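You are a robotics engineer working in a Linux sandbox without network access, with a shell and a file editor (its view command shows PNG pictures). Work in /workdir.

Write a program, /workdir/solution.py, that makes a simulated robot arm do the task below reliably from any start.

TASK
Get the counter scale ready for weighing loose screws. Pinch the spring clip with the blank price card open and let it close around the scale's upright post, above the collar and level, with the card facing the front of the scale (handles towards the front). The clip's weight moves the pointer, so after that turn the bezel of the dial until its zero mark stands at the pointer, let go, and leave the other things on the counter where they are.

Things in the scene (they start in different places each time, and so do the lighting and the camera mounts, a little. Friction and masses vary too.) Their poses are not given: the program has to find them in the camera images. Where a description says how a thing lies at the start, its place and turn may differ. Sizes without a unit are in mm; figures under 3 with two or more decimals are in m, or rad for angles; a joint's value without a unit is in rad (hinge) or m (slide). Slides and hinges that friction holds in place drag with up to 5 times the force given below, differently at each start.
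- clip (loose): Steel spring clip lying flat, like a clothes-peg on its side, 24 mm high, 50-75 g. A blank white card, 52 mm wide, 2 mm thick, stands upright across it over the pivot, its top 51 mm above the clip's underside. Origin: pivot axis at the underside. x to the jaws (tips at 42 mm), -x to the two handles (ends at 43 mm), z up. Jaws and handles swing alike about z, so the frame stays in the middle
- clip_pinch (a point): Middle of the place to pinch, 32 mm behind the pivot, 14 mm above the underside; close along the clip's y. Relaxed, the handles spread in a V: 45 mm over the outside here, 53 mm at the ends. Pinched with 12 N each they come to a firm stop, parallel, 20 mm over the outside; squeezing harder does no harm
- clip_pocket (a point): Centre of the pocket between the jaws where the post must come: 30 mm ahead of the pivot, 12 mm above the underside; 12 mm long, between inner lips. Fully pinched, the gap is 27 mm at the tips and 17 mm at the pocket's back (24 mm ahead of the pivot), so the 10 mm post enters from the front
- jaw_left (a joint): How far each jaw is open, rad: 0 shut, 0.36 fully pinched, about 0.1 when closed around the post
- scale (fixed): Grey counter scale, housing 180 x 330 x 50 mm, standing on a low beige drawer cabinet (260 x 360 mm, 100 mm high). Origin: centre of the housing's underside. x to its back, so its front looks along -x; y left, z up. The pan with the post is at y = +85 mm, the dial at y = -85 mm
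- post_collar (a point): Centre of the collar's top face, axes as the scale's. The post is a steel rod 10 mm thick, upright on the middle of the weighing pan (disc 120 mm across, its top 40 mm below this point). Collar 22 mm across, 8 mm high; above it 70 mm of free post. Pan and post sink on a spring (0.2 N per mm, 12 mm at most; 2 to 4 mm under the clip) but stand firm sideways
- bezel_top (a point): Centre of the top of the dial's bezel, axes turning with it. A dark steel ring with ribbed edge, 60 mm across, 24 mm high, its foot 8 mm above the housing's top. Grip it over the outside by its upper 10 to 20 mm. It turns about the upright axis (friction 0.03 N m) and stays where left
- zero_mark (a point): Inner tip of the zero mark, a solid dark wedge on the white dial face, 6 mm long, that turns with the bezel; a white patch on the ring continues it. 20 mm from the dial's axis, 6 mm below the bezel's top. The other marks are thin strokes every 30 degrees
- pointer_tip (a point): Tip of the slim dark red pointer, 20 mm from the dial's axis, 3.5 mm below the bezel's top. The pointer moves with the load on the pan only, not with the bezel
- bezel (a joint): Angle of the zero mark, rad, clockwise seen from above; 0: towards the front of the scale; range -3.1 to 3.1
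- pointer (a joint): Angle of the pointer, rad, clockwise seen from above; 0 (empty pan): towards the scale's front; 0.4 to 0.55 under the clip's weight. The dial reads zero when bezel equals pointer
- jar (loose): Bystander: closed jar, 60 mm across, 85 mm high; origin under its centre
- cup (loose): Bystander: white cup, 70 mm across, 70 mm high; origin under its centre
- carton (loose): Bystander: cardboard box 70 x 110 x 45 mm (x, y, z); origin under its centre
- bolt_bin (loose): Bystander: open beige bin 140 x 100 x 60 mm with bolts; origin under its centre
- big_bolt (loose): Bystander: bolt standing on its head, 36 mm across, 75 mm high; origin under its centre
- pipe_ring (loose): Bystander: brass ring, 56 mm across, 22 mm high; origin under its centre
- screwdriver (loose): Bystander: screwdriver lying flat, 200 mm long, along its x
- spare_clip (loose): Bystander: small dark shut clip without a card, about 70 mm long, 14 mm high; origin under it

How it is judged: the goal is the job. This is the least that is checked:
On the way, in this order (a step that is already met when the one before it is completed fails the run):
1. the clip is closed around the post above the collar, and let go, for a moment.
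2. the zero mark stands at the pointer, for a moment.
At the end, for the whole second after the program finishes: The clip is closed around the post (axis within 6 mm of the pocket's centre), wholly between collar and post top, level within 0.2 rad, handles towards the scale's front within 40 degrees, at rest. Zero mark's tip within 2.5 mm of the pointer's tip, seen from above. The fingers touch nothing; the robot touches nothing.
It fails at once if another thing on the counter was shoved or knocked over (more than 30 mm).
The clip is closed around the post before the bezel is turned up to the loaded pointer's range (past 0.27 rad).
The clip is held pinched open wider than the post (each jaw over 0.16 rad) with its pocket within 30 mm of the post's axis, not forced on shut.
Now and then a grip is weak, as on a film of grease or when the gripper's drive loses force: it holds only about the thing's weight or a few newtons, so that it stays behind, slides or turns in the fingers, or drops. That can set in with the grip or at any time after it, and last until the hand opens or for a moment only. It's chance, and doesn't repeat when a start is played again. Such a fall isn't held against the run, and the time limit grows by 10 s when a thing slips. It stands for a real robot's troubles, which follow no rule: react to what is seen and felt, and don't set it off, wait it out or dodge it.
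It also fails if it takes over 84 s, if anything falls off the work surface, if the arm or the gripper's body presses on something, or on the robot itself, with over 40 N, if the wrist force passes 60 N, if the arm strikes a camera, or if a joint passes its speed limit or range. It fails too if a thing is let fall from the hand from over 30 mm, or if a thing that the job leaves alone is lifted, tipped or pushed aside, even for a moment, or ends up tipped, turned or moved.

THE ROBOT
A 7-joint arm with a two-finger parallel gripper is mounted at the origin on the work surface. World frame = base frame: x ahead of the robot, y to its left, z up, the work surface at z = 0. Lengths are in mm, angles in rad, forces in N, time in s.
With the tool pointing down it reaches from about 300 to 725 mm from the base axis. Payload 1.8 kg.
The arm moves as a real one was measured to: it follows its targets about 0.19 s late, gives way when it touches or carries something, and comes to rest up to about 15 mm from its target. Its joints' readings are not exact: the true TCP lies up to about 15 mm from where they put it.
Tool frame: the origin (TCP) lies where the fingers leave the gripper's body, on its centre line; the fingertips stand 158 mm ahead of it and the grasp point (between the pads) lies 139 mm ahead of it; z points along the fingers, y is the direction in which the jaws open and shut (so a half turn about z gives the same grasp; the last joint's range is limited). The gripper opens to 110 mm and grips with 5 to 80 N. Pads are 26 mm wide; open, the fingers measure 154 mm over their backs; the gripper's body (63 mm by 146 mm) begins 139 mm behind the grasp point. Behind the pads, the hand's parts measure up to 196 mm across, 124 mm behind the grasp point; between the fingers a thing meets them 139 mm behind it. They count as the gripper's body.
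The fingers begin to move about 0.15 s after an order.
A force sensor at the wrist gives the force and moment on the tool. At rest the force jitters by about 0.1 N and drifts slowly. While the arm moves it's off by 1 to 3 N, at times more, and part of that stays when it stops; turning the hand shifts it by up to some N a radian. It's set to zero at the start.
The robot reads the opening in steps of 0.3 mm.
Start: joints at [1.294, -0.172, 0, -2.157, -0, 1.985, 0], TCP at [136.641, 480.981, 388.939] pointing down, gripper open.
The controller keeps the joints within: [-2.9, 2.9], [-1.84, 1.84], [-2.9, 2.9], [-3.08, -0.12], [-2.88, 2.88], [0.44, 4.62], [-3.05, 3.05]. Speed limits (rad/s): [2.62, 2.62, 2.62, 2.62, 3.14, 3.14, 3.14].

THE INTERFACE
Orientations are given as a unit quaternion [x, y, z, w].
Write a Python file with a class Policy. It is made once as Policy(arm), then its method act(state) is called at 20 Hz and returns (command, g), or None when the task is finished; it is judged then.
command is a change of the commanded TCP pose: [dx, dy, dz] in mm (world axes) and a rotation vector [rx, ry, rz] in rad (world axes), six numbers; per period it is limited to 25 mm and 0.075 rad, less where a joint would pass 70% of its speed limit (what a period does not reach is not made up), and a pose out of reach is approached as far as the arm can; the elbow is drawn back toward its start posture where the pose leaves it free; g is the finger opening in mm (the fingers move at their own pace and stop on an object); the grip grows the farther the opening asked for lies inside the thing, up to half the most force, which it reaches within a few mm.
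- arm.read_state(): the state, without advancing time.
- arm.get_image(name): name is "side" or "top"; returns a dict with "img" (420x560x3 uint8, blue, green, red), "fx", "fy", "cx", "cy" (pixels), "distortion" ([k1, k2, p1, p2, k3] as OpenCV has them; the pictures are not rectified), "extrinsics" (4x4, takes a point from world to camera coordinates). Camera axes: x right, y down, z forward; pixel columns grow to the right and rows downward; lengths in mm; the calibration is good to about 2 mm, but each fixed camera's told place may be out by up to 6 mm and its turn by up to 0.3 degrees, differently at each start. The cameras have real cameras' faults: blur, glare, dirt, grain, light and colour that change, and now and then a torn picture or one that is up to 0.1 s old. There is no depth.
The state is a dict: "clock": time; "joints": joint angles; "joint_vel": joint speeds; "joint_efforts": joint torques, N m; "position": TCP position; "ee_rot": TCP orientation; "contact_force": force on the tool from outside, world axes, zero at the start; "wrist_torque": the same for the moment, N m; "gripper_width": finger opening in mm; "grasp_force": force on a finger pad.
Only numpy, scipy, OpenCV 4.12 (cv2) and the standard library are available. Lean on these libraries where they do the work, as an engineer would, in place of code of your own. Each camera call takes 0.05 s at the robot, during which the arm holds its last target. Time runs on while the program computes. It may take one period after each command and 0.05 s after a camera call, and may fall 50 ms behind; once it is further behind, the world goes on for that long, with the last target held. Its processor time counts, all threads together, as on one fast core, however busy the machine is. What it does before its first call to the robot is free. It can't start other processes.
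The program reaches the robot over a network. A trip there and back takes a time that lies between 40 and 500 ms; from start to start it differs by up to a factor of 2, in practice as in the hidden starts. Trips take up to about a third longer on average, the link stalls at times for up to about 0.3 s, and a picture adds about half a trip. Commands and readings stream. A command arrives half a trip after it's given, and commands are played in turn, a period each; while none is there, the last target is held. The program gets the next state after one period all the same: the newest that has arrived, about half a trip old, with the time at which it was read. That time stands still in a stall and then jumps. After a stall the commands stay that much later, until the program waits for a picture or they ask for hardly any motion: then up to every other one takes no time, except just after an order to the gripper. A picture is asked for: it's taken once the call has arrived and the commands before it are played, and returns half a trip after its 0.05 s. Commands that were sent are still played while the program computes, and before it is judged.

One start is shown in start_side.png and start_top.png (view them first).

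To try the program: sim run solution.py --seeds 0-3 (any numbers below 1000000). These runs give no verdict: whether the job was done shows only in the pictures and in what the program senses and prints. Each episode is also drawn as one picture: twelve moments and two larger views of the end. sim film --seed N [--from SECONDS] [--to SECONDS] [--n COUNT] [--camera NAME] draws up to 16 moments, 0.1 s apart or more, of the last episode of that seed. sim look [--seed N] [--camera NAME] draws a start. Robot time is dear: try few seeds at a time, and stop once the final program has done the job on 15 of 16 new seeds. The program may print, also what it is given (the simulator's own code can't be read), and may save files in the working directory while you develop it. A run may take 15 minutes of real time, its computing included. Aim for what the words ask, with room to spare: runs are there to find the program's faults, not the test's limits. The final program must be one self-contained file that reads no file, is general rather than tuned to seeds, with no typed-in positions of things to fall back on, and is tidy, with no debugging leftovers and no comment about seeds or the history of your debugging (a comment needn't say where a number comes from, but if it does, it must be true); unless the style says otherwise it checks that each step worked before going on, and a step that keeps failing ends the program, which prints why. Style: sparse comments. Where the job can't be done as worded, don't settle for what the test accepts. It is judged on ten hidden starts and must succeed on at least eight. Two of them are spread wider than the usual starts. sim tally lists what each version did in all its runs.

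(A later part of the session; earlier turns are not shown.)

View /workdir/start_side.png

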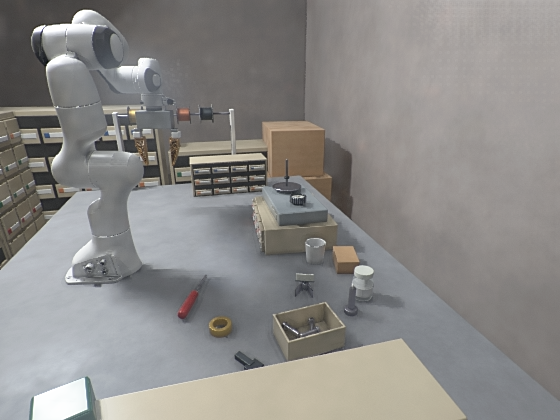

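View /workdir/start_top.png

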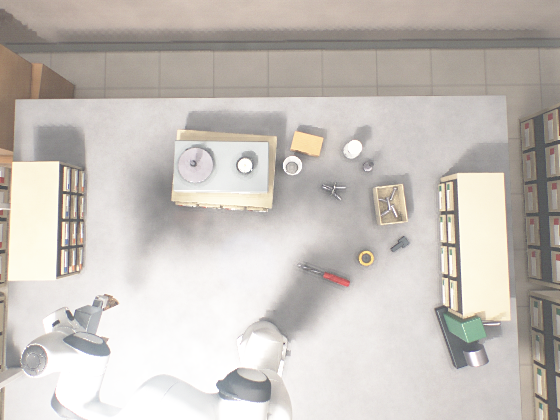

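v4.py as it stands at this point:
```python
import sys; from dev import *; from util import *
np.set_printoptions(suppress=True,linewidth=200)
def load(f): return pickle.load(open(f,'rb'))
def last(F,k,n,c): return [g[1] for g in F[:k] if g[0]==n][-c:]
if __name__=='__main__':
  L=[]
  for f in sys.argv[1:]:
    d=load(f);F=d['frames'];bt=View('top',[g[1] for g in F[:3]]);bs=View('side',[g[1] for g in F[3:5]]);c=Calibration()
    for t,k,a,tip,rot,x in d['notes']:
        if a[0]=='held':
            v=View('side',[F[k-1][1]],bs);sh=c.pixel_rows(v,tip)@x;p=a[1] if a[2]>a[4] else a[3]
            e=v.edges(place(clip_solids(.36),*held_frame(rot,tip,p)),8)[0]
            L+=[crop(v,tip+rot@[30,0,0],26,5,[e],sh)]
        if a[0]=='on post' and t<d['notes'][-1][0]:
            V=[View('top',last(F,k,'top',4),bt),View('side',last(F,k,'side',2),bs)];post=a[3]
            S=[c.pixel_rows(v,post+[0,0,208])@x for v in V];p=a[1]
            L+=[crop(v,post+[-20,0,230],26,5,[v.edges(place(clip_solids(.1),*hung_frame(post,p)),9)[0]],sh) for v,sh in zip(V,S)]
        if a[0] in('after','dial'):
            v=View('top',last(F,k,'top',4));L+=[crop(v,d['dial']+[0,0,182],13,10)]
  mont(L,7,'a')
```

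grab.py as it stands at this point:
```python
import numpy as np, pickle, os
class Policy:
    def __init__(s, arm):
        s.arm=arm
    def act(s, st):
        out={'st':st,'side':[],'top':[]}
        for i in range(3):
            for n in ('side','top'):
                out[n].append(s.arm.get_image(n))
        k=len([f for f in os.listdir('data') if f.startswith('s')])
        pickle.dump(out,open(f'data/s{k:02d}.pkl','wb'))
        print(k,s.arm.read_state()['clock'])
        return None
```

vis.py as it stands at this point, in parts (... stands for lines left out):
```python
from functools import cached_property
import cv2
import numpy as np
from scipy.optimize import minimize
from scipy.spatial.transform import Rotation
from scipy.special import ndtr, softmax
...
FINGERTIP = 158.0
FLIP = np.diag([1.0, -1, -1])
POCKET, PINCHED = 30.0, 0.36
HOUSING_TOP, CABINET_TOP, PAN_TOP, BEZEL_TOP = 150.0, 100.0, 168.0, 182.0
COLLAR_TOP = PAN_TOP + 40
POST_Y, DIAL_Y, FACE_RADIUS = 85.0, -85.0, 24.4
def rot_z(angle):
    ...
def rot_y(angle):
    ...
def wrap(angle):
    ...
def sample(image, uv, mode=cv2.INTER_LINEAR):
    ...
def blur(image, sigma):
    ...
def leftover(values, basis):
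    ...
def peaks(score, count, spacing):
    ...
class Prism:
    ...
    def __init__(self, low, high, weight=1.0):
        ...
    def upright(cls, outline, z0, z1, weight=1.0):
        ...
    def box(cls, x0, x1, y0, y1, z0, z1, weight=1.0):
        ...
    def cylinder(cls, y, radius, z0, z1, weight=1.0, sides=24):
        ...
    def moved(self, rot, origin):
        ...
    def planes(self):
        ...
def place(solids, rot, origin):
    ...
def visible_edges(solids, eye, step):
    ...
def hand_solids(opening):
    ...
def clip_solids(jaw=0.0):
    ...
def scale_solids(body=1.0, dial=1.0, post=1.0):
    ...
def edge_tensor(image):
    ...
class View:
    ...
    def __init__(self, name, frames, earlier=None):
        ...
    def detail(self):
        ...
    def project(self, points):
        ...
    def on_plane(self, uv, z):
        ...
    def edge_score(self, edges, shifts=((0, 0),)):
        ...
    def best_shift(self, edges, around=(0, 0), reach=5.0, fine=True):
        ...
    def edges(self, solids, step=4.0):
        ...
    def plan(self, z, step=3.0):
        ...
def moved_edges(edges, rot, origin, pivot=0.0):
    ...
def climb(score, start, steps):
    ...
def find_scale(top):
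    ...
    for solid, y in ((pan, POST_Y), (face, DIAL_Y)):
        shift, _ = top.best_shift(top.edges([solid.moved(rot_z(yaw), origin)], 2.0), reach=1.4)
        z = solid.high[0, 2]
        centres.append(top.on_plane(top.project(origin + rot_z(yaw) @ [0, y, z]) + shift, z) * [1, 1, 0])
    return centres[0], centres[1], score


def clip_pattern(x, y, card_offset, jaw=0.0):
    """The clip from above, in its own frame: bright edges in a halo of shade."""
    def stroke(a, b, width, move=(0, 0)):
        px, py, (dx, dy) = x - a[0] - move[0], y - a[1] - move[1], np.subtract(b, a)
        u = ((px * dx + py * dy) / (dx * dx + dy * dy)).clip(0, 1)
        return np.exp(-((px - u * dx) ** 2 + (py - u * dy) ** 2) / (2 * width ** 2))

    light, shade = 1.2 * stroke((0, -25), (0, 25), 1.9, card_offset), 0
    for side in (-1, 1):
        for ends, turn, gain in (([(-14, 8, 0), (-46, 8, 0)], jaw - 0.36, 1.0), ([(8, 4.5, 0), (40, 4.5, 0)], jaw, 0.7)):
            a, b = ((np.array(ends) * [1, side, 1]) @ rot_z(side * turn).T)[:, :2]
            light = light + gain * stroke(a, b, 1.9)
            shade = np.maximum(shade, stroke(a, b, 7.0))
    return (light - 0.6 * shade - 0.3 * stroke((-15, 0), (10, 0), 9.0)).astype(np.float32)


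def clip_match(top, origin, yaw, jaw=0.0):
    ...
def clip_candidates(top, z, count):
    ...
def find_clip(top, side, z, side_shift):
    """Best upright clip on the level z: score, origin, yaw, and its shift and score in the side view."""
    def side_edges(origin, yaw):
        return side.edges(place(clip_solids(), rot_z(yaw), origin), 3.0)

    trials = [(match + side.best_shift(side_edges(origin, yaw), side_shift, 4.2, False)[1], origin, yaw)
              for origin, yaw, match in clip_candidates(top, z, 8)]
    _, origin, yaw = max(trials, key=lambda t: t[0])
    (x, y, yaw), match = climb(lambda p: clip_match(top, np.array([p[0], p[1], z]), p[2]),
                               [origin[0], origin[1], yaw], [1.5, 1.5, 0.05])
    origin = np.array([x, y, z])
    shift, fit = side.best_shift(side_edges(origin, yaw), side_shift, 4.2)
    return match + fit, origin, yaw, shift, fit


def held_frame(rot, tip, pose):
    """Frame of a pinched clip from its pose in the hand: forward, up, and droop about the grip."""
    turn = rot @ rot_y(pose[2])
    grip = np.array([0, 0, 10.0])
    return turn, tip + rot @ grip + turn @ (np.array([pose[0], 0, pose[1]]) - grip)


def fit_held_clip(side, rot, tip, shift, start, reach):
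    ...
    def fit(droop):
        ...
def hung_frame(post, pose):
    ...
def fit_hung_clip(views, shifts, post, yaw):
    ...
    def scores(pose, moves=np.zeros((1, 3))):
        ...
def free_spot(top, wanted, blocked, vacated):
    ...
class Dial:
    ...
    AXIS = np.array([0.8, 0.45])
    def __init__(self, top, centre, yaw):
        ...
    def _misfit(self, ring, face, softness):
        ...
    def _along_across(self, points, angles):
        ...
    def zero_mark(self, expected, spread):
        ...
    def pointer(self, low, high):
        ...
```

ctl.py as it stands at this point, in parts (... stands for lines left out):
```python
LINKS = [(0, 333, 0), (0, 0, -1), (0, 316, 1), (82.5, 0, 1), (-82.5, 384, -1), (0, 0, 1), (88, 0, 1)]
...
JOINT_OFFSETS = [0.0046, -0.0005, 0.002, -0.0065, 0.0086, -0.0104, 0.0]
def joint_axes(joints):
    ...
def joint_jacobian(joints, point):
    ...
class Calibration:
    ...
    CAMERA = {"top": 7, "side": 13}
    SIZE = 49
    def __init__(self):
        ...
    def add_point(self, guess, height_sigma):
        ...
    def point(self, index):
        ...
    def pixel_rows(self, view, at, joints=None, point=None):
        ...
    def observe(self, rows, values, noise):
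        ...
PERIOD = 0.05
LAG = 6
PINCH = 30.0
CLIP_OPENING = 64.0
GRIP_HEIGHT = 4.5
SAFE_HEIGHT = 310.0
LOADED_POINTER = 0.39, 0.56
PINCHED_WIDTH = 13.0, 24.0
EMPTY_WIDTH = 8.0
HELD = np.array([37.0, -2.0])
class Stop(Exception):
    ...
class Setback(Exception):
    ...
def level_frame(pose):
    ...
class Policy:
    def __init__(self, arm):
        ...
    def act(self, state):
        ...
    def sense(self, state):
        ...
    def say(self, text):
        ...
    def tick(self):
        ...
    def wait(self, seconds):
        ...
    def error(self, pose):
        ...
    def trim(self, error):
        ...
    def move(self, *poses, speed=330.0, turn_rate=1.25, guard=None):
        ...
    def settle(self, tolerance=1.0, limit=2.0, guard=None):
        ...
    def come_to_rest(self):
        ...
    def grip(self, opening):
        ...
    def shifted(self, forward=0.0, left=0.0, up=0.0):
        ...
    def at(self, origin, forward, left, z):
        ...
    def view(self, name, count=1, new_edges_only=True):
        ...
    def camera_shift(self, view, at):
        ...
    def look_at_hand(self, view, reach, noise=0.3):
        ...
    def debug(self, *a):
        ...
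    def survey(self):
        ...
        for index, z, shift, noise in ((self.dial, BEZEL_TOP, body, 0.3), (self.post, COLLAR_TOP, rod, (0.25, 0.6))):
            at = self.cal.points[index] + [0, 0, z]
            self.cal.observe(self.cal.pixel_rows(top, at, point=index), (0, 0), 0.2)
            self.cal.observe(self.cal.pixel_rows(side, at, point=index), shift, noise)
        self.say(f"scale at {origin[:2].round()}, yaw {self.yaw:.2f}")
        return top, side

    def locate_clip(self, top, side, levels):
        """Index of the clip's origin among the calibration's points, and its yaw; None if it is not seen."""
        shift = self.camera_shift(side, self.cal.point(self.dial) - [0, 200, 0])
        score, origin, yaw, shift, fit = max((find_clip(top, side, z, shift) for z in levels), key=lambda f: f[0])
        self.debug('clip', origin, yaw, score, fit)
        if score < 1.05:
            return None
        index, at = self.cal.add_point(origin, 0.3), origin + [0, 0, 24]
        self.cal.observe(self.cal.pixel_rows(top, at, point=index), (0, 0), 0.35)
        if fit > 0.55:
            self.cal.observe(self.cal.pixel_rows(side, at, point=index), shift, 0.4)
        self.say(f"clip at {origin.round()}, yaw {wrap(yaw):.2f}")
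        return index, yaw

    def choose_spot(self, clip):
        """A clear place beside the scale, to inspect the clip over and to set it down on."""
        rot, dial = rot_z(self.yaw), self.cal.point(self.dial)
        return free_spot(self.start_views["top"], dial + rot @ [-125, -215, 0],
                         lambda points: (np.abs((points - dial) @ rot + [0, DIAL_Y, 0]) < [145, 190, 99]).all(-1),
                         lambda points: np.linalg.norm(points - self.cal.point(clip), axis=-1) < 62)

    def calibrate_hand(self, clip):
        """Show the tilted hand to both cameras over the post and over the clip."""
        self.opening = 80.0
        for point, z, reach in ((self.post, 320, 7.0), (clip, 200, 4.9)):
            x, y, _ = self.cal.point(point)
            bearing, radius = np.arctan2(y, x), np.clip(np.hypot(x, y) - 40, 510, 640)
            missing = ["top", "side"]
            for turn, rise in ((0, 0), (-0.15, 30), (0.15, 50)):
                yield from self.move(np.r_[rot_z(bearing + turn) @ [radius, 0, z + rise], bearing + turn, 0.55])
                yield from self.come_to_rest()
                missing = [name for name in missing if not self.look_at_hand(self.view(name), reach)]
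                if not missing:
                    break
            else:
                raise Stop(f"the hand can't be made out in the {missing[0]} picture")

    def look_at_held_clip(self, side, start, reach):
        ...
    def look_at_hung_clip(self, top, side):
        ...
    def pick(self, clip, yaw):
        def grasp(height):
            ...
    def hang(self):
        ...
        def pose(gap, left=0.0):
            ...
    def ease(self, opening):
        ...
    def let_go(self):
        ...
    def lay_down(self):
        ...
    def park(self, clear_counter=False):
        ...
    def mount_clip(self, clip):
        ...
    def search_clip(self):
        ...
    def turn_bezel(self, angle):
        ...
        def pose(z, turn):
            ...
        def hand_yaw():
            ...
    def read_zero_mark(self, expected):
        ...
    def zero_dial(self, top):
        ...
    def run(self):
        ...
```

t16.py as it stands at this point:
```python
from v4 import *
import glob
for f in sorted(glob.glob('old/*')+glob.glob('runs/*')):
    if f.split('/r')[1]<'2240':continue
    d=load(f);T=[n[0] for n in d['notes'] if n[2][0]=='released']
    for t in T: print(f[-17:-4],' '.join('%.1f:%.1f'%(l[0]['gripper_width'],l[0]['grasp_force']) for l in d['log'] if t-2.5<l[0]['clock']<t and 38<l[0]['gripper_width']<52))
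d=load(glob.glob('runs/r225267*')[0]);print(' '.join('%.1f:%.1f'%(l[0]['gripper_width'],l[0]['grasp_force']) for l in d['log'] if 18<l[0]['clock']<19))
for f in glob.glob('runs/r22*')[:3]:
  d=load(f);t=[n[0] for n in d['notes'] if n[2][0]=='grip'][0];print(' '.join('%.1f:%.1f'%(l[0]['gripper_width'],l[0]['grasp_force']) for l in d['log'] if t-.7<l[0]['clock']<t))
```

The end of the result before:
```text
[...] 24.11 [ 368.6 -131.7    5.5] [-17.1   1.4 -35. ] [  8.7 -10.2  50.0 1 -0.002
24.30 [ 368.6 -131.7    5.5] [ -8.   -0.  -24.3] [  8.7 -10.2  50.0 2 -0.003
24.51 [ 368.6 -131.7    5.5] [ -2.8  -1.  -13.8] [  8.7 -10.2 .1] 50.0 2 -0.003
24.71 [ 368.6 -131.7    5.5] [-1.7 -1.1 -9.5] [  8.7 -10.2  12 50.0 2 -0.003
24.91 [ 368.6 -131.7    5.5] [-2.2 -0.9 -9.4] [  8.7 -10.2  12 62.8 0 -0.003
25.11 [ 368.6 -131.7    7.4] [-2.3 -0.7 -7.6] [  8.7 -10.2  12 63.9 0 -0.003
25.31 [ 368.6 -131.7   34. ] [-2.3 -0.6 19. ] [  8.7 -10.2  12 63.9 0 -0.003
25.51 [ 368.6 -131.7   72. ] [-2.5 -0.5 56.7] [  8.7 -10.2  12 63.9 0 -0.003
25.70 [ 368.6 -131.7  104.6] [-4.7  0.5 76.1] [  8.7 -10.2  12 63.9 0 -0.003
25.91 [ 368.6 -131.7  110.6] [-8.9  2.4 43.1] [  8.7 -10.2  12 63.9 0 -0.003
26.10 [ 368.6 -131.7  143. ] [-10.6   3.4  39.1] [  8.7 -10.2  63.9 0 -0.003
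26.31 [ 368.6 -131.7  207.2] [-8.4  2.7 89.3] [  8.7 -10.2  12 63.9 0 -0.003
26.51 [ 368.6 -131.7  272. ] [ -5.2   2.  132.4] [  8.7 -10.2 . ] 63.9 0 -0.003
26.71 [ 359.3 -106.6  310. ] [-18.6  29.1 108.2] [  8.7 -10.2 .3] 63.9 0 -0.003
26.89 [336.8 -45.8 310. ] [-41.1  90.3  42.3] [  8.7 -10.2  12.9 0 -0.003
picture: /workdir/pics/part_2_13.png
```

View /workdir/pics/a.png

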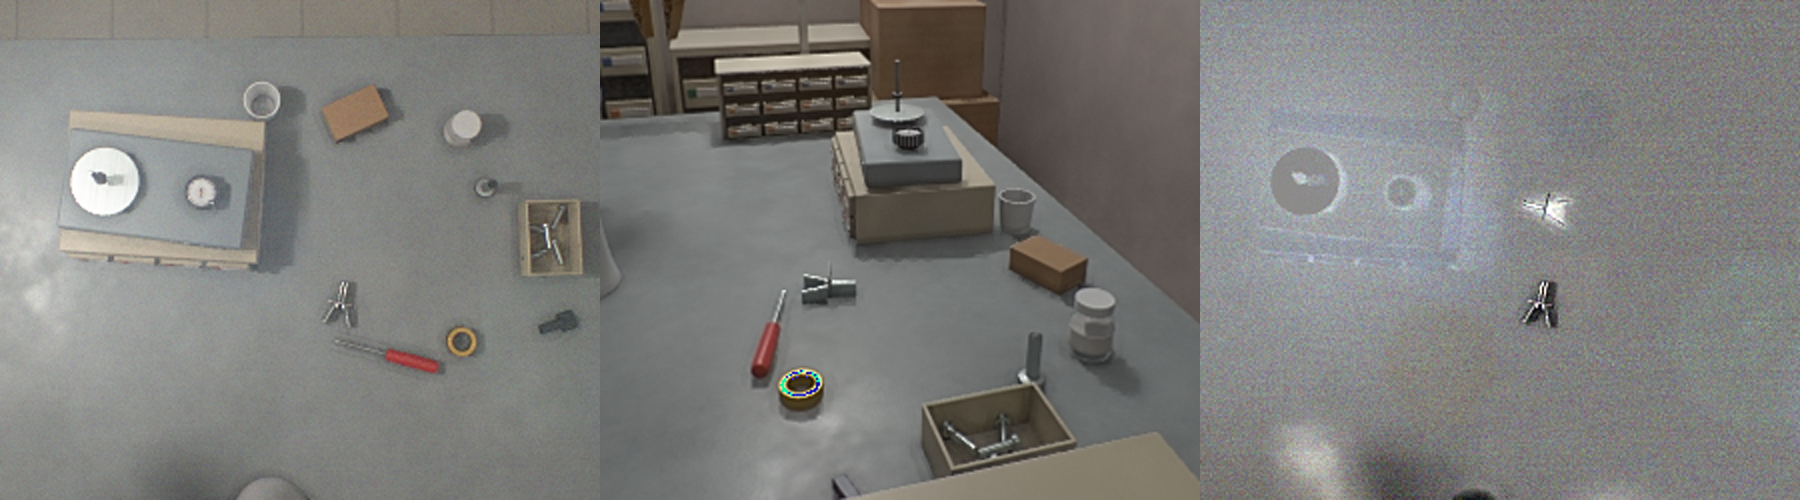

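```bash
cd /workdir; cat > t17.py <<'E'
from v4 import *
d=load(sys.argv[1]);F=d['frames'];n=[n for n in d['notes'] if n[2][0]=='clip'][1];k=n[1]
top=View('top',last(F,k,'top',3));side=View('side',last(F,k,'side',2));sh=Calibration().pixel_rows(side,d['dial']-[0,200,0])@n[5]
L=[]
for o,y,m in clip_candidates(top,0.,30):
    s,q=side.best_shift(side.edges(place(clip_solids(),rot_z(y),o),3),sh,4.2,False);print(o.round(),round(y,2),round(m,2),round(q,2))
o=np.array([400,-132,0.]);p,m=climb(lambda p:clip_match(top,np.r_[p[:2],0],p[2]),[400,-132,-.2],[2,2,.05]);o=np.r_[p[:2],0];e=side.edges(place(clip_solids(),rot_z(p[2]),o),3);s,q=side.best_shift(e,sh,4.2);print(p,m,q,s-sh)
mont([crop(top,o+[0,0,24],20,12),crop(side,o+[0,0,24],20,12,[e[0]],s)],2,'a')
E
python3 t17.py runs/r226382*
```

View /workdir/pics/a.png

```text
[ 354. -530.    0.] 5.03 0.42 0.28
[ 300. -263.    0.] 1.68 0.38 0.35
[ 300. -206.    0.] 4.82 0.37 0.32
[717. 319.   0.] 4.82 0.37 0.25
[714. 292.   0.] 1.15 0.36 0.21
[ 315. -215.    0.] 4.08 0.36 0.28
[711. 274.   0.] 1.26 0.35 0.25
[777.  43.   0.] 1.68 0.35 0.51
[ 399. -131.    0.] 6.07 0.35 0.88
[ 297. -275.    0.] 1.68 0.35 0.36
[ 717. -413.    0.] 2.3 0.34 0.4
[ 300. -242.    0.] 4.4 0.34 0.41
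[474.  19.   0.] 2.3 0.34 0.31
[ 291. -242.    0.] 0.94 0.33 0.35
[ 288. -290.    0.] 1.36 0.33 0.28
[ 303. -191.    0.] 4.71 0.33 0.34
[ 285. -260.    0.] 0.94 0.33 0.34
[594. 532.   0.] 0.42 0.33 0.24
[705. 175.   0.] 4.61 0.33 0.24
[462. 508.   0.] 0.84 0.32 0.39
[ 282. -278.    0.] 4.82 0.32 0.33
[780. 133.   0.] 4.4 0.32 0.42
[702.  94.   0.] 4.92 0.32 0.2
[627. -59.   0.] 0.1 0.32 0.34
[642. 397.   0.] 3.35 0.32 0.54
[ 702. -389.    0.] 5.34 0.32 0.29
[ 369. -554.    0.] 1.88 0.32 0.16
[690.  16.   0.] 1.68 0.32 0.12
[615. 394.   0.] 0.1 0.32 0.5
[717. 343.   0.] 4.82 0.32 0.23
[ 401.14117542 -131.86875542   -0.21542283] 0.3803860545158386 0.8950116185335295 [-1.4  1.1]
```

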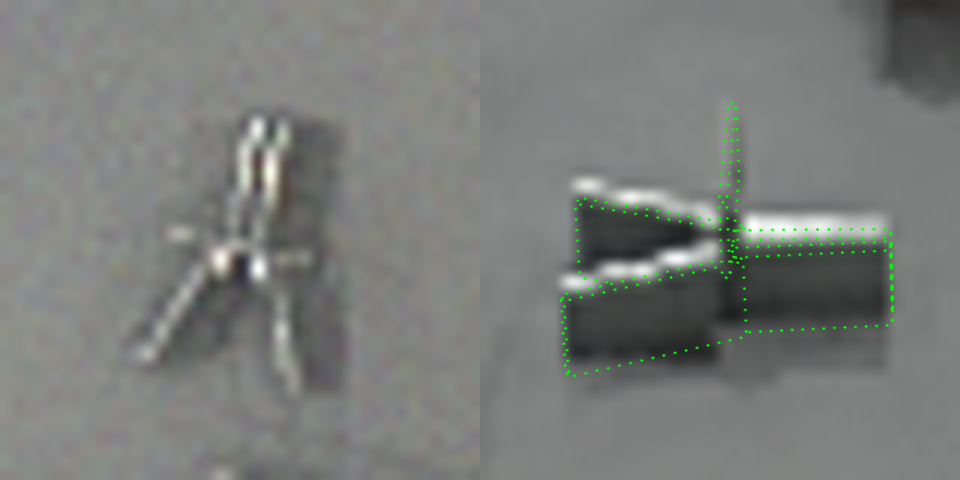

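```bash
cd /workdir; sed -i 's/clip_candidates(top, z, 8)/clip_candidates(top, z, 36)/; s/light, shade = 1.2 \* stroke/light, shade = 0.9 * stroke/' vis.py; cat vis.py ctl.py devtail.py > dev.py
sed -i "s#k=len(.*#k=20+os.getpid()#; s#s{k:02d}#sx{k}#" grab.py; sim run grab.py --seeds 100-123 | tail -1
cat > t18.py <<'E'
from v4 import *
from multiprocessing import Pool
def go(d):
    top,side=View('top',d['top']),View('side',d['side'][:2]);p=Base(None);it=iter([top,side]);p.view=lambda *a:next(it);p.now=0;p.say=lambda t:0;N=[];p.debug=lambda *a:N.append(a)
    p.survey();t=time.process_time();c=p.locate_clip(top,side,[0.]);t=time.process_time()-t;_,o,y,s,fit=N[-1]
    C=clip_candidates(top,0.,36);rank=min(i for i,x in enumerate(C) if np.linalg.norm(x[0]-o)<12);sh=p.camera_shift(side,p.cal.point(p.dial)-[0,200,0])
    false=max(m+side.best_shift(side.edges(place(clip_solids(),rot_z(yy),oo),3),sh,4.2,False)[1] for oo,yy,m in C if np.linalg.norm(oo-o)>20)
    z=Dial(top,p.dial_seen,p.yaw).zero_mark(-.6,.8)
    return '%s %.2f | clip %s %.2f rank %d score %.2f fit %.2f false %.2f t %.1f| zero %.2f %.0f'%(p.dial_seen[:2].round(),p.yaw,o[:2].round(),wrap(y),rank,s,fit,false,t,*z),crop(side,o+[0,0,24],20,5,[side.edges(place(clip_solids(),rot_z(y),o),7)[0]],p.camera_shift(side,o)+p.cal.pixel_rows(side,o,point=2)[:,25:28]@p.cal.x[25:28])
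with Pool(4) as P: R=P.map(go,starts())
for r in R:print(r[0])
mont([r[1] for r in R],9,'a')
E
python3 t18.py
```

View /workdir/pics/a.png

```text
24 run
[463. 161.] 0.13 | clip [ 433. -211.] 0.58 rank 0 score 1.42 fit 0.81 false 0.82 t 1.0| zero -0.63 12
[477. 140.] -0.12 | clip [ 556. -164.] -1.31 rank 0 score 1.45 fit 0.80 false 0.84 t 0.5| zero -0.07 12
[616. 122.] -0.18 | clip [ 427. -146.] 0.84 rank 0 score 1.46 fit 0.80 false 0.82 t 0.5| zero -0.54 12
[553. 177.] -0.02 | clip [ 595. -374.] -2.26 rank 0 score 1.22 fit 0.64 false 0.85 t 1.1| zero -0.55 9
[510. 197.] -0.17 | clip [ 588. -158.] 0.93 rank 0 score 1.39 fit 0.76 false 0.86 t 0.5| zero -0.54 11
[536.  42.] -0.12 | clip [ 503. -319.] -0.38 rank 0 score 1.54 fit 0.90 false 0.84 t 0.5| zero -0.53 16
[505. 178.] -0.05 | clip [ 509. -327.] -2.33 rank 0 score 1.20 fit 0.59 false 0.80 t 0.9| zero -0.98 16
[477. 166.] -0.04 | clip [ 551. -332.] 2.98 rank 2 score 1.32 fit 0.80 false 1.01 t 0.5| zero -0.72 11
[470.  81.] 0.07 | clip [ 446. -248.] -1.90 rank 0 score 1.50 fit 0.84 false 0.87 t 0.5| zero -0.79 14
[532. 119.] -0.04 | clip [ 506. -157.] 0.23 rank 0 score 1.29 fit 0.82 false 0.83 t 0.9| zero -0.79 6
[517. 163.] -0.06 | clip [ 463. -161.] -2.15 rank 0 score 1.30 fit 0.79 false 0.91 t 0.4| zero -0.37 11
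[592.  84.] -0.18 | clip [ 555. -321.] -2.38 rank 0 score 1.40 fit 0.85 false 0.80 t 0.5| zero -0.32 13
[435. 188.] -0.14 | clip [ 610. -161.] -1.38 rank 0 score 1.61 fit 0.96 false 0.82 t 0.4| zero -0.88 16
[599. 114.] -0.13 | clip [ 584. -143.] 1.34 rank 0 score 1.43 fit 0.76 false 0.89 t 0.4| zero -0.88 12
[632. 137.] 0.14 | clip [ 465. -294.] -2.88 rank 0 score 1.31 fit 0.80 false 0.87 t 0.5| zero -0.21 13
[593.  13.] -0.16 | clip [ 446. -141.] -0.44 rank 0 score 1.59 fit 0.88 false 0.91 t 0.5| zero -0.44 13
[585.  50.] -0.01 | clip [ 510. -332.] -2.69 rank 0 score 1.49 fit 0.96 false 0.82 t 0.5| zero -0.85 17
[597.  83.] -0.02 | clip [ 546. -393.] 1.44 rank 0 score 1.43 fit 0.79 false 0.80 t 0.7| zero -0.88 14
[637.  70.] -0.12 | clip [ 489. -232.] 0.23 rank 0 score 1.53 fit 0.89 false 0.88 t 0.5| zero -0.06 12
[541. 173.] -0.12 | clip [ 397. -288.] 1.95 rank 5 score 1.33 fit 0.74 false 0.85 t 0.5| zero -0.56 12
[556.  67.] -0.18 | clip [ 484. -265.] -2.05 rank 0 score 1.24 fit 0.76 false 0.94 t 0.7| zero 0.01 11
[506. 152.] -0.01 | clip [ 583. -131.] -0.22 rank 0 score 1.41 fit 0.87 false 0.98 t 0.5| zero -0.62 7
[476. 120.] 0.06 | clip [ 450. -246.] 2.44 rank 20 score 1.32 fit 0.82 false 0.83 t 0.5| zero -0.39 12
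[471.  54.] 0.02 | clip [ 542. -118.] -3.05 rank 0 score 1.36 fit 0.80 false 0.80 t 0.6| zero -0.72 14
[639. 180.] 0.14 | clip [ 533. -199.] -0.16 rank 0 score 1.44 fit 0.79 false 0.84 t 0.5| zero 0.02 13
[467. 193.] -0.06 | clip [ 565. -303.] 1.37 rank 26 score 0.93 fit 0.56 false 0.83 t 0.5| zero -1.00 11
[554. 200.] -0.03 | clip [ 525. -259.] 2.22 rank 0 score 1.48 fit 0.88 false 0.83 t 0.5| zero -0.27 10
[599.   4.] -0.17 | clip [ 430. -258.] 1.61 rank 1 score 1.32 fit 0.76 false 0.77 t 0.5| zero -0.80 14
[556.  54.] 0.02 | clip [ 656. -262.] 1.65 rank 0 score 1.45 fit 0.81 false 0.80 t 0.5| zero -0.58 17
[517.  80.] 0.00 | clip [ 362. -390.] 1.28 rank 0 score 1.18 fit 0.63 false 0.77 t 0.5| zero -0.03 15
[520. 102.] -0.15 | clip [ 531. -249.] -0.56 rank 1 score 1.45 fit 0.93 false 0.91 t 0.5| zero -0.35 10
[637.  11.] -0.13 | clip [680. 278.] 0.08 rank 17 score 0.83 fit 0.49 false 0.77 t 0.5| zero -0.15 13
[502.  78.] 0.13 | clip [ 427. -247.] -0.35 rank 0 score 1.29 fit 0.60 false 0.87 t 0.5| zero -0.54 18
[522. 128.] -0.08 | clip [ 443. -288.] -2.81 rank 0 score 1.22 fit 0.70 false 0.88 t 0.5| zero -0.32 12
[478. 214.] 0.00 | clip [ 458. -206.] -3.06 rank 0 score 1.49 fit 0.90 false 0.83 t 0.5| zero -0.43 15
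[651.  56.] -0.05 | clip [ 584. -291.] 3.00 rank 34 score 1.35 fit 0.83 false 0.84 t 0.5| zero -0.20 18
[506. 159.] -0.12 | clip [ 620. -162.] -0.23 rank 0 score 1.53 fit 0.89 false 0.93 t 0.5| zero -0.20 16
[600. 162.] -0.01 | clip [ 579. -262.] 0.87 rank 0 score 1.53 fit 0.87 false 0.95 t 0.5| zero -0.80 9
[508.  74.] 0.04 | clip [ 575. -397.] -2.30 rank 0 score 1.33 fit 0.67 false 0.92 t 0.5| zero -0.05 16
[563.  -3.] 0.13 | clip [ 415. -209.] -2.61 rank 0 score 1.50 fit 0.84 false 0.91 t 0.5| zero -0.91 13
[483.  30.] -0.00 | clip [ 587. -299.] -0.43 rank 0 score 1.59 fit 0.90 false 0.77 t 0.6| zero -0.59 8
[494. 103.] -0.05 | clip [ 446. -215.] -0.35 rank 0 score 1.49 fit 0.88 false 0.85 t 0.7| zero -0.29 16
[580. 217.] 0.05 | clip [ 536. -163.] 3.12 rank 0 score 1.45 fit 0.86 false 0.83 t 0.5| zero -0.65 16
[608.  -7.] 0.10 | clip [ 468. -244.] -1.14 rank 1 score 1.49 fit 0.93 false 0.94 t 0.6| zero -0.91 10
```

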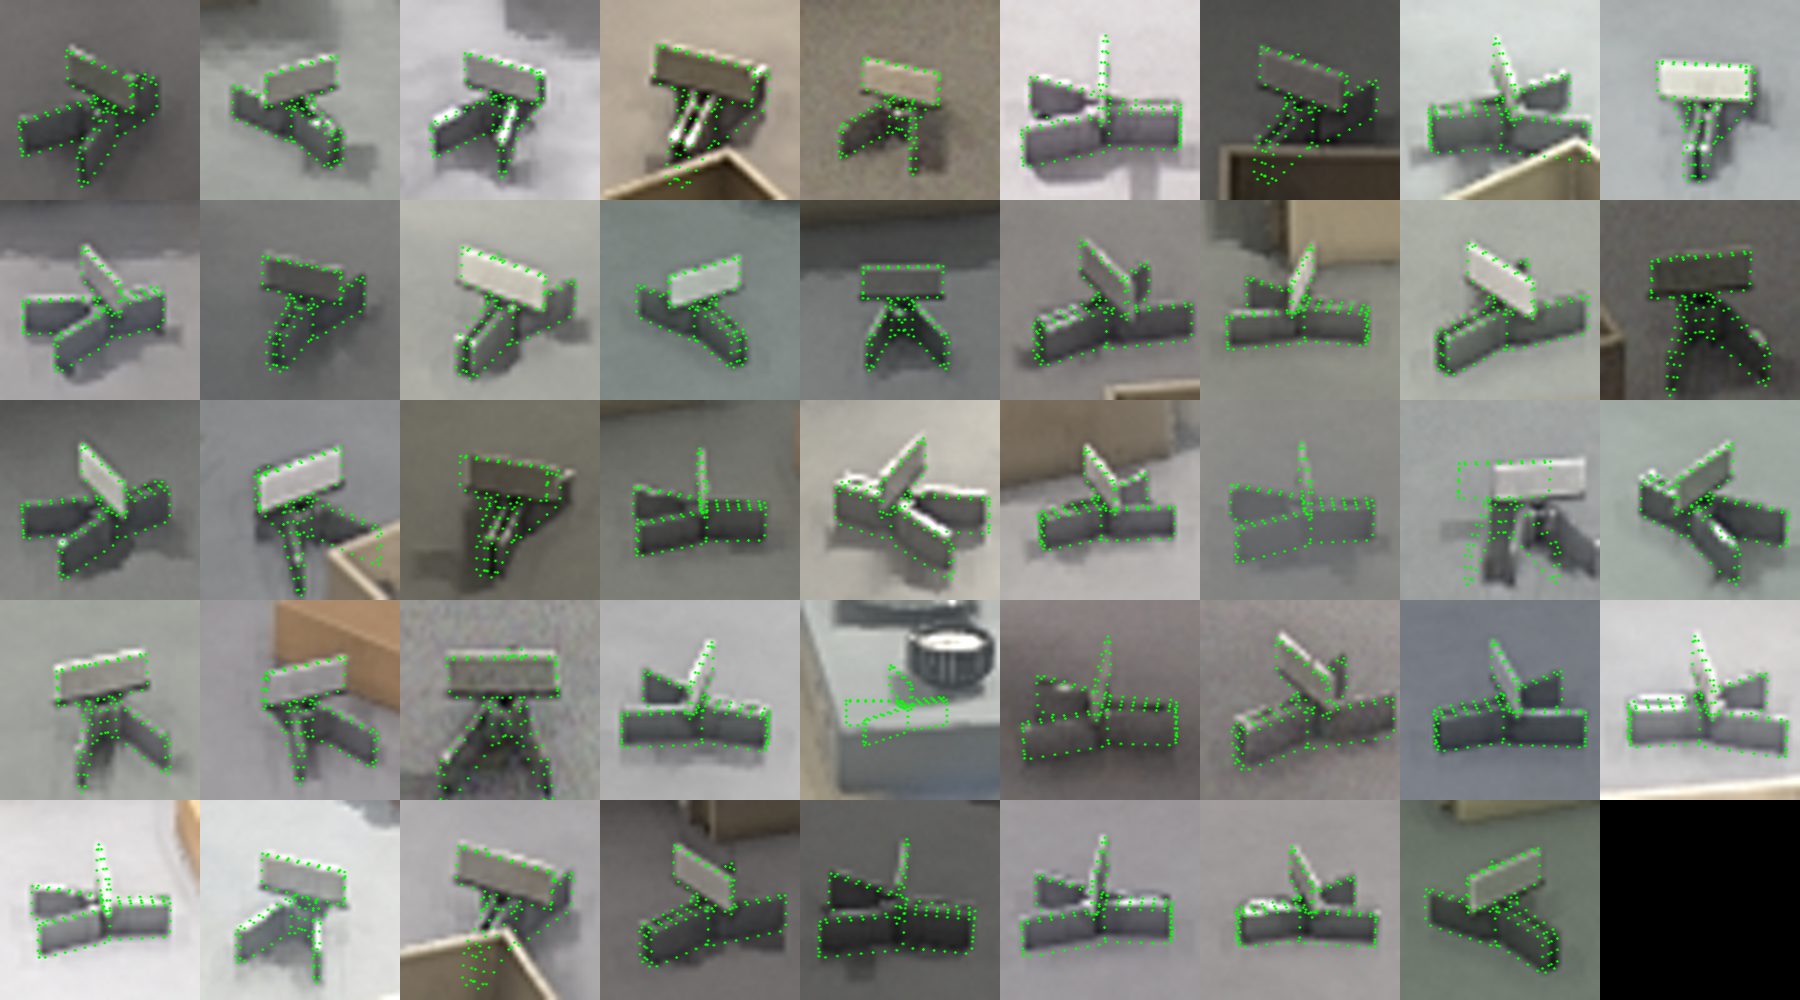

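```bash
cd /workdir; cat > t19.py <<'E'
from v4 import *
S=starts();L=[]
for i,o in ((22,[450,-246]),(25,[580,-303]),(35,[584,-291]),(19,[397,-288])):
    L.append(crop(View('top',S[i]['top']),np.r_[o,24],22,10))
L+=[cv2.resize(S[31]['top'][0]['img'][80:300,220:440],None,fx=2,fy=2,interpolation=2),cv2.resize(S[31]['side'][0]['img'][170:390,180:400],None,fx=2,fy=2,interpolation=2)]
mont(L,3,'a')
E
python3 t19.py
```

View /workdir/pics/a.png

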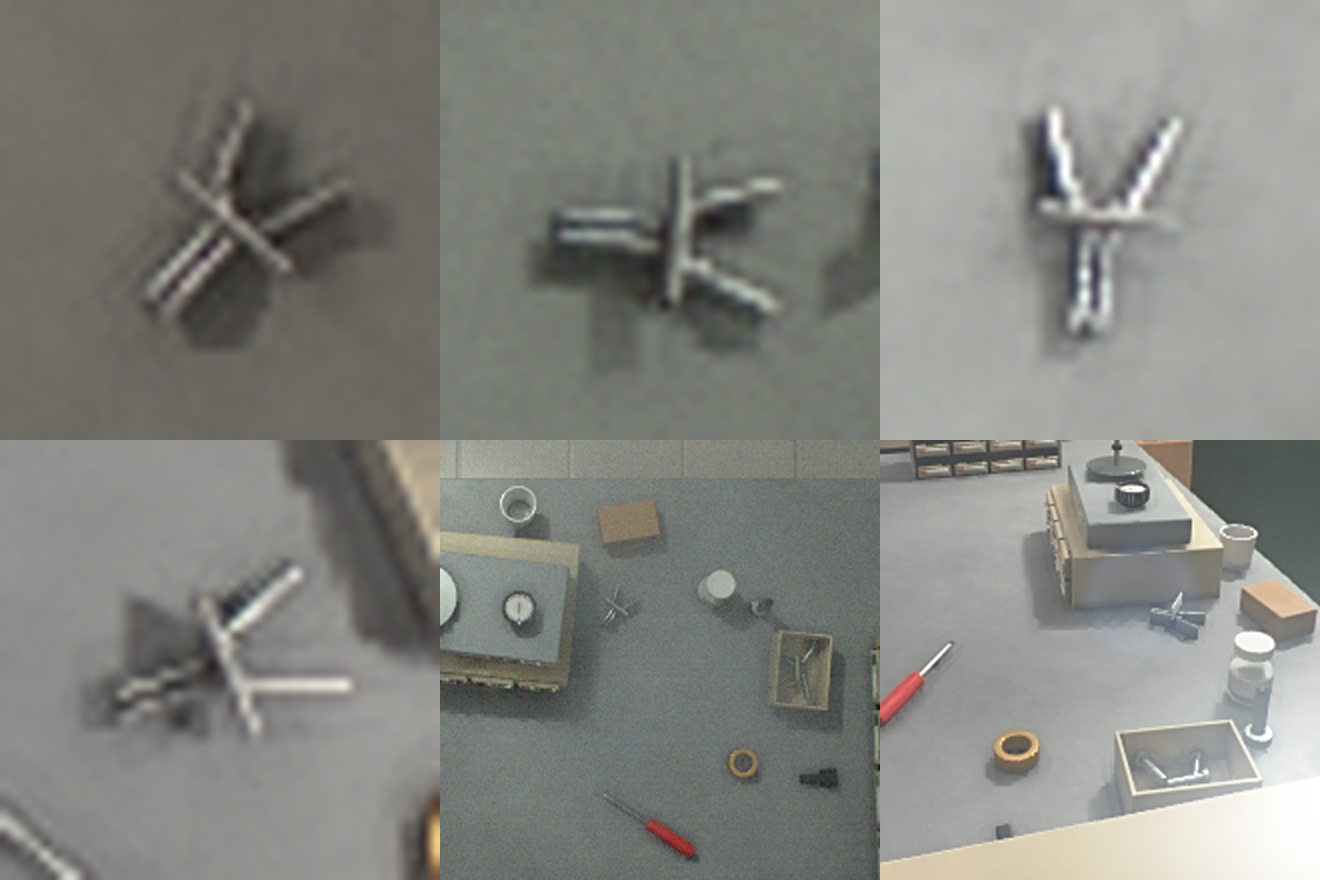

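```bash
cd /workdir; python3 - <<'E'
s=open('vis.py').read()
a=s.index("def clip_pattern");b=s.index("def held_frame")
s=s[:a]+'''def clip_pattern(x, y):
    """The clip's body and its card from above, in its own frame: bright edges in a halo of shade."""
    def stroke(a, b, width):
        px, py, (dx, dy) = x - a[0], y - a[1], np.subtract(b, a)
        u = ((px * dx + py * dy) / (dx * dx + dy * dy)).clip(0, 1)
        return np.exp(-((px - u * dx) ** 2 + (py - u * dy) ** 2) / (2 * width ** 2))

    light, shade = 0, 0
    for side in (-1, 1):
        for a, b, gain in (((-10, 12.4 * side), (-40, 23.7 * side), 1.0), ((8, 4.5 * side), (40, 4.5 * side), 0.7)):
            light = light + gain * stroke(a, b, 1.9)
            shade = np.maximum(shade, stroke(a, b, 6.0))
    body = light - 0.45 * shade - 0.15 * stroke((-15, 0), (10, 0), 9.0)
    card = stroke((0, -25), (0, 25), 1.9) - 0.35 * stroke((0, -25), (0, 25), 5.0)
    return body.astype(np.float32), card.astype(np.float32)


def clip_correlation(top, grid, patterns):
    """For each pattern, its normalised correlation with the top view over a grid of points under the clip."""
    levels = [sample(top.detail, top.project(grid + [0, 0, z]), cv2.INTER_CUBIC) for z in (24, 48)]
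    spread = np.sqrt(cv2.matchTemplate(levels[0] ** 2, np.ones_like(patterns[0][0]), cv2.TM_CCORR).clip(0) + 1)
    return np.array([sum(cv2.matchTemplate(level, part, cv2.TM_CCORR) for level, part in zip(levels, pattern))
                     / (spread * np.linalg.norm(pattern)) for pattern in patterns])


CLIP_GRID = 2.0 * np.mgrid[-25:26, -25:26]
CLIP_YAWS = np.arange(72) * 2 * np.pi / 72
CLIP_PATTERNS = [clip_pattern(*np.tensordot(rot_z(-yaw)[:2, :2], CLIP_GRID, 1)) for yaw in CLIP_YAWS]


def clip_candidates(top, z, allowed, count):
    grid = top.plan(z, 2.0)
    scores = clip_correlation(top, grid, CLIP_PATTERNS)
    origins = grid[25:-25, 25:-25]
    return [(scores[:, i, j].max(), origins[i, j], CLIP_YAWS[scores[:, i, j].argmax()])
            for i, j in peaks(np.where(allowed(origins), scores.max(0), -1), count, 9)]


def find_clip(top, side, z, allowed, side_shift):
    """Best flat clip on the level z: score, origin, yaw, and its shift and score in the side view."""
    def side_edges(origin, yaw):
        return side.edges(place(clip_solids(), rot_z(yaw), origin), 3.0)

    def top_match(pose):
        grid = np.dstack([*CLIP_GRID, 0 * CLIP_GRID[0]]) @ rot_z(pose[2]).T + [pose[0], pose[1], z]
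        return clip_correlation(top, grid, CLIP_PATTERNS[:1]).item()

    trials = [(match + side.best_shift(side_edges(origin, yaw), side_shift, 4.2, False)[1], origin, yaw)
              for match, origin, yaw in clip_candidates(top, z, allowed, 24)]
    _, origin, yaw = max(trials, key=lambda t: t[0])
    (x, y, yaw), match = climb(top_match, [origin[0], origin[1], yaw], [1.5, 1.5, 0.05])
    origin = np.array([x, y, z])
    shift, fit = side.best_shift(side_edges(origin, yaw), side_shift, 4.2)
    return match + fit, origin, yaw, shift, fit


'''+s[b:]
open('vis.py','w').write(s)
s=open('ctl.py').read()
s=s.replace('''        score, origin, yaw, shift, fit = max((find_clip(top, side, z, shift) for z in levels), key=lambda f: f[0])
''','''        found = [find_clip(top, side, z, lambda points: self.over_scale(points) == (z > 0), shift) for z in levels]
        score, origin, yaw, shift, fit = max(found, key=lambda f: f[0])
''')
a=s.index("        rot, dial = rot_z(self.yaw), self.cal.point(self.dial)\n        return free_spot");b=s.index("    def calibrate_hand")
s=s[:a]+'''        wanted = self.cal.point(self.dial) + rot_z(self.yaw) @ [-125, -215, 0]
        return free_spot(self.start_views["top"], wanted, self.over_scale,
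                         lambda points: np.linalg.norm(points - self.cal.point(clip), axis=-1) < 62)

'''+s[b:]
s=s.replace("    def locate_clip(",'''    def over_scale(self, points):
        local = (points - self.cal.point(self.dial)) @ rot_z(self.yaw) + [0, DIAL_Y, 0]
        return np.all(np.abs(local[..., :2]) < [145, 190], axis=-1)

    def locate_clip(''')
open('ctl.py','w').write(s)
s=open('t18.py').read()
s=s.replace("C=clip_candidates(top,0.,36)","C=[(a,b,m) for m,a,b in clip_candidates(top,0.,lambda P:~p.over_scale(P),24)]").replace("R=P.map(go,starts())","R=P.map(go,starts()+[extra])").replace("with Pool","import glob\nd=load(glob.glob('runs/r226382*')[0]);k=[n for n in d['notes'] if n[2][0]=='clip'][1][1];extra={n:last(d['frames'],k,n,c) for n,c in(('top',3),('side',2))}\nwith Pool")
open('t18.py','w').write(s)
E
cat vis.py ctl.py devtail.py > dev.py; python3 t18.py | cut -d'|' -f2
```

View /workdir/pics/a.png

```text
 clip [ 433. -211.] 0.58 rank 0 score 1.44 fit 0.81 false 0.73 t 1.3
 clip [ 556. -164.] -1.31 rank 0 score 1.32 fit 0.80 false 0.82 t 1.0
 clip [ 427. -146.] 0.84 rank 0 score 1.32 fit 0.80 false 0.72 t 1.8
 clip [ 595. -374.] -2.26 rank 0 score 1.08 fit 0.64 false 0.72 t 1.2
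 clip [ 588. -159.] 0.94 rank 0 score 1.30 fit 0.76 false 0.76 t 0.8
 clip [ 503. -319.] -0.37 rank 0 score 1.41 fit 0.90 false 0.74 t 0.9
 clip [ 509. -327.] -2.33 rank 0 score 1.18 fit 0.59 false 0.78 t 1.4
 clip [ 551. -331.] 2.98 rank 0 score 1.23 fit 0.80 false 0.81 t 0.9
 clip [ 446. -248.] -1.90 rank 0 score 1.40 fit 0.84 false 0.73 t 1.5
 clip [ 506. -157.] 0.23 rank 0 score 1.28 fit 0.82 false 0.77 t 1.2
 clip [ 463. -161.] -2.15 rank 0 score 1.27 fit 0.79 false 0.74 t 1.0
 clip [ 555. -321.] -2.38 rank 0 score 1.24 fit 0.85 false 0.73 t 1.6
 clip [ 610. -161.] -1.38 rank 0 score 1.49 fit 0.96 false 0.77 t 0.8
 clip [ 584. -143.] 1.34 rank 0 score 1.25 fit 0.76 false 0.98 t 2.5
 clip [ 465. -294.] -2.88 rank 0 score 1.25 fit 0.80 false 0.79 t 0.9
 clip [ 446. -140.] -0.44 rank 0 score 1.51 fit 0.88 false 0.77 t 1.2
 clip [ 510. -332.] -2.69 rank 0 score 1.44 fit 0.96 false 0.74 t 0.9
 clip [ 546. -392.] 1.44 rank 0 score 1.20 fit 0.79 false 0.77 t 1.3
 clip [ 488. -232.] 0.23 rank 0 score 1.41 fit 0.89 false 0.82 t 1.4
 clip [ 397. -288.] 1.95 rank 0 score 1.28 fit 0.74 false 0.75 t 1.2
 clip [ 494. -271.] -2.11 rank 0 score 1.22 fit 0.77 false 0.77 t 0.9
 clip [ 582. -131.] -0.22 rank 2 score 1.25 fit 0.87 false 0.76 t 1.3
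 clip [ 450. -246.] 2.44 rank 0 score 1.35 fit 0.82 false 0.73 t 0.8
 clip [ 542. -118.] -3.05 rank 0 score 1.25 fit 0.80 false 0.81 t 0.9
 clip [ 533. -199.] -0.16 rank 0 score 1.31 fit 0.79 false 0.76 t 1.1
 clip [ 578. -304.] 1.47 rank 0 score 1.28 fit 0.78 false 0.73 t 2.2
 clip [ 524. -258.] 2.21 rank 6 score 1.29 fit 0.87 false 0.85 t 2.1
 clip [ 429. -257.] 1.61 rank 0 score 1.33 fit 0.76 false 0.78 t 2.4
 clip [ 656. -262.] 1.65 rank 0 score 1.42 fit 0.81 false 0.79 t 1.6
 clip [ 363. -390.] 1.28 rank 0 score 1.04 fit 0.63 false 0.70 t 2.4
 clip [ 531. -249.] -0.56 rank 0 score 1.46 fit 0.93 false 0.80 t 1.7
 clip [ 660. -169.] 2.51 rank 0 score 1.20 fit 0.75 false 0.67 t 2.4
 clip [ 427. -247.] -0.35 rank 0 score 1.24 fit 0.61 false 0.82 t 2.5
 clip [ 443. -288.] -2.81 rank 0 score 1.20 fit 0.70 false 0.81 t 2.2
 clip [ 459. -206.] -3.06 rank 0 score 1.44 fit 0.90 false 0.86 t 2.4
 clip [ 584. -291.] 3.00 rank 0 score 1.40 fit 0.83 false 0.76 t 2.1
 clip [ 619. -162.] -0.23 rank 0 score 1.43 fit 0.89 false 0.90 t 1.8
 clip [ 579. -262.] 0.87 rank 0 score 1.40 fit 0.88 false 0.69 t 2.8
 clip [ 575. -396.] -2.30 rank 0 score 1.19 fit 0.66 false 0.67 t 1.1
 clip [ 415. -209.] -2.61 rank 0 score 1.36 fit 0.83 false 0.84 t 2.2
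 clip [ 587. -298.] -0.43 rank 0 score 1.53 fit 0.90 false 0.68 t 2.3
 clip [ 445. -215.] -0.35 rank 0 score 1.47 fit 0.88 false 0.70 t 0.9
 clip [ 536. -163.] 3.12 rank 0 score 1.45 fit 0.86 false 0.69 t 2.1
 clip [ 468. -244.] -1.14 rank 0 score 1.42 fit 0.93 false 0.86 t 2.2
 clip [ 401. -132.] -0.22 rank 0 score 1.31 fit 0.90 false 0.66 t 2.3
```

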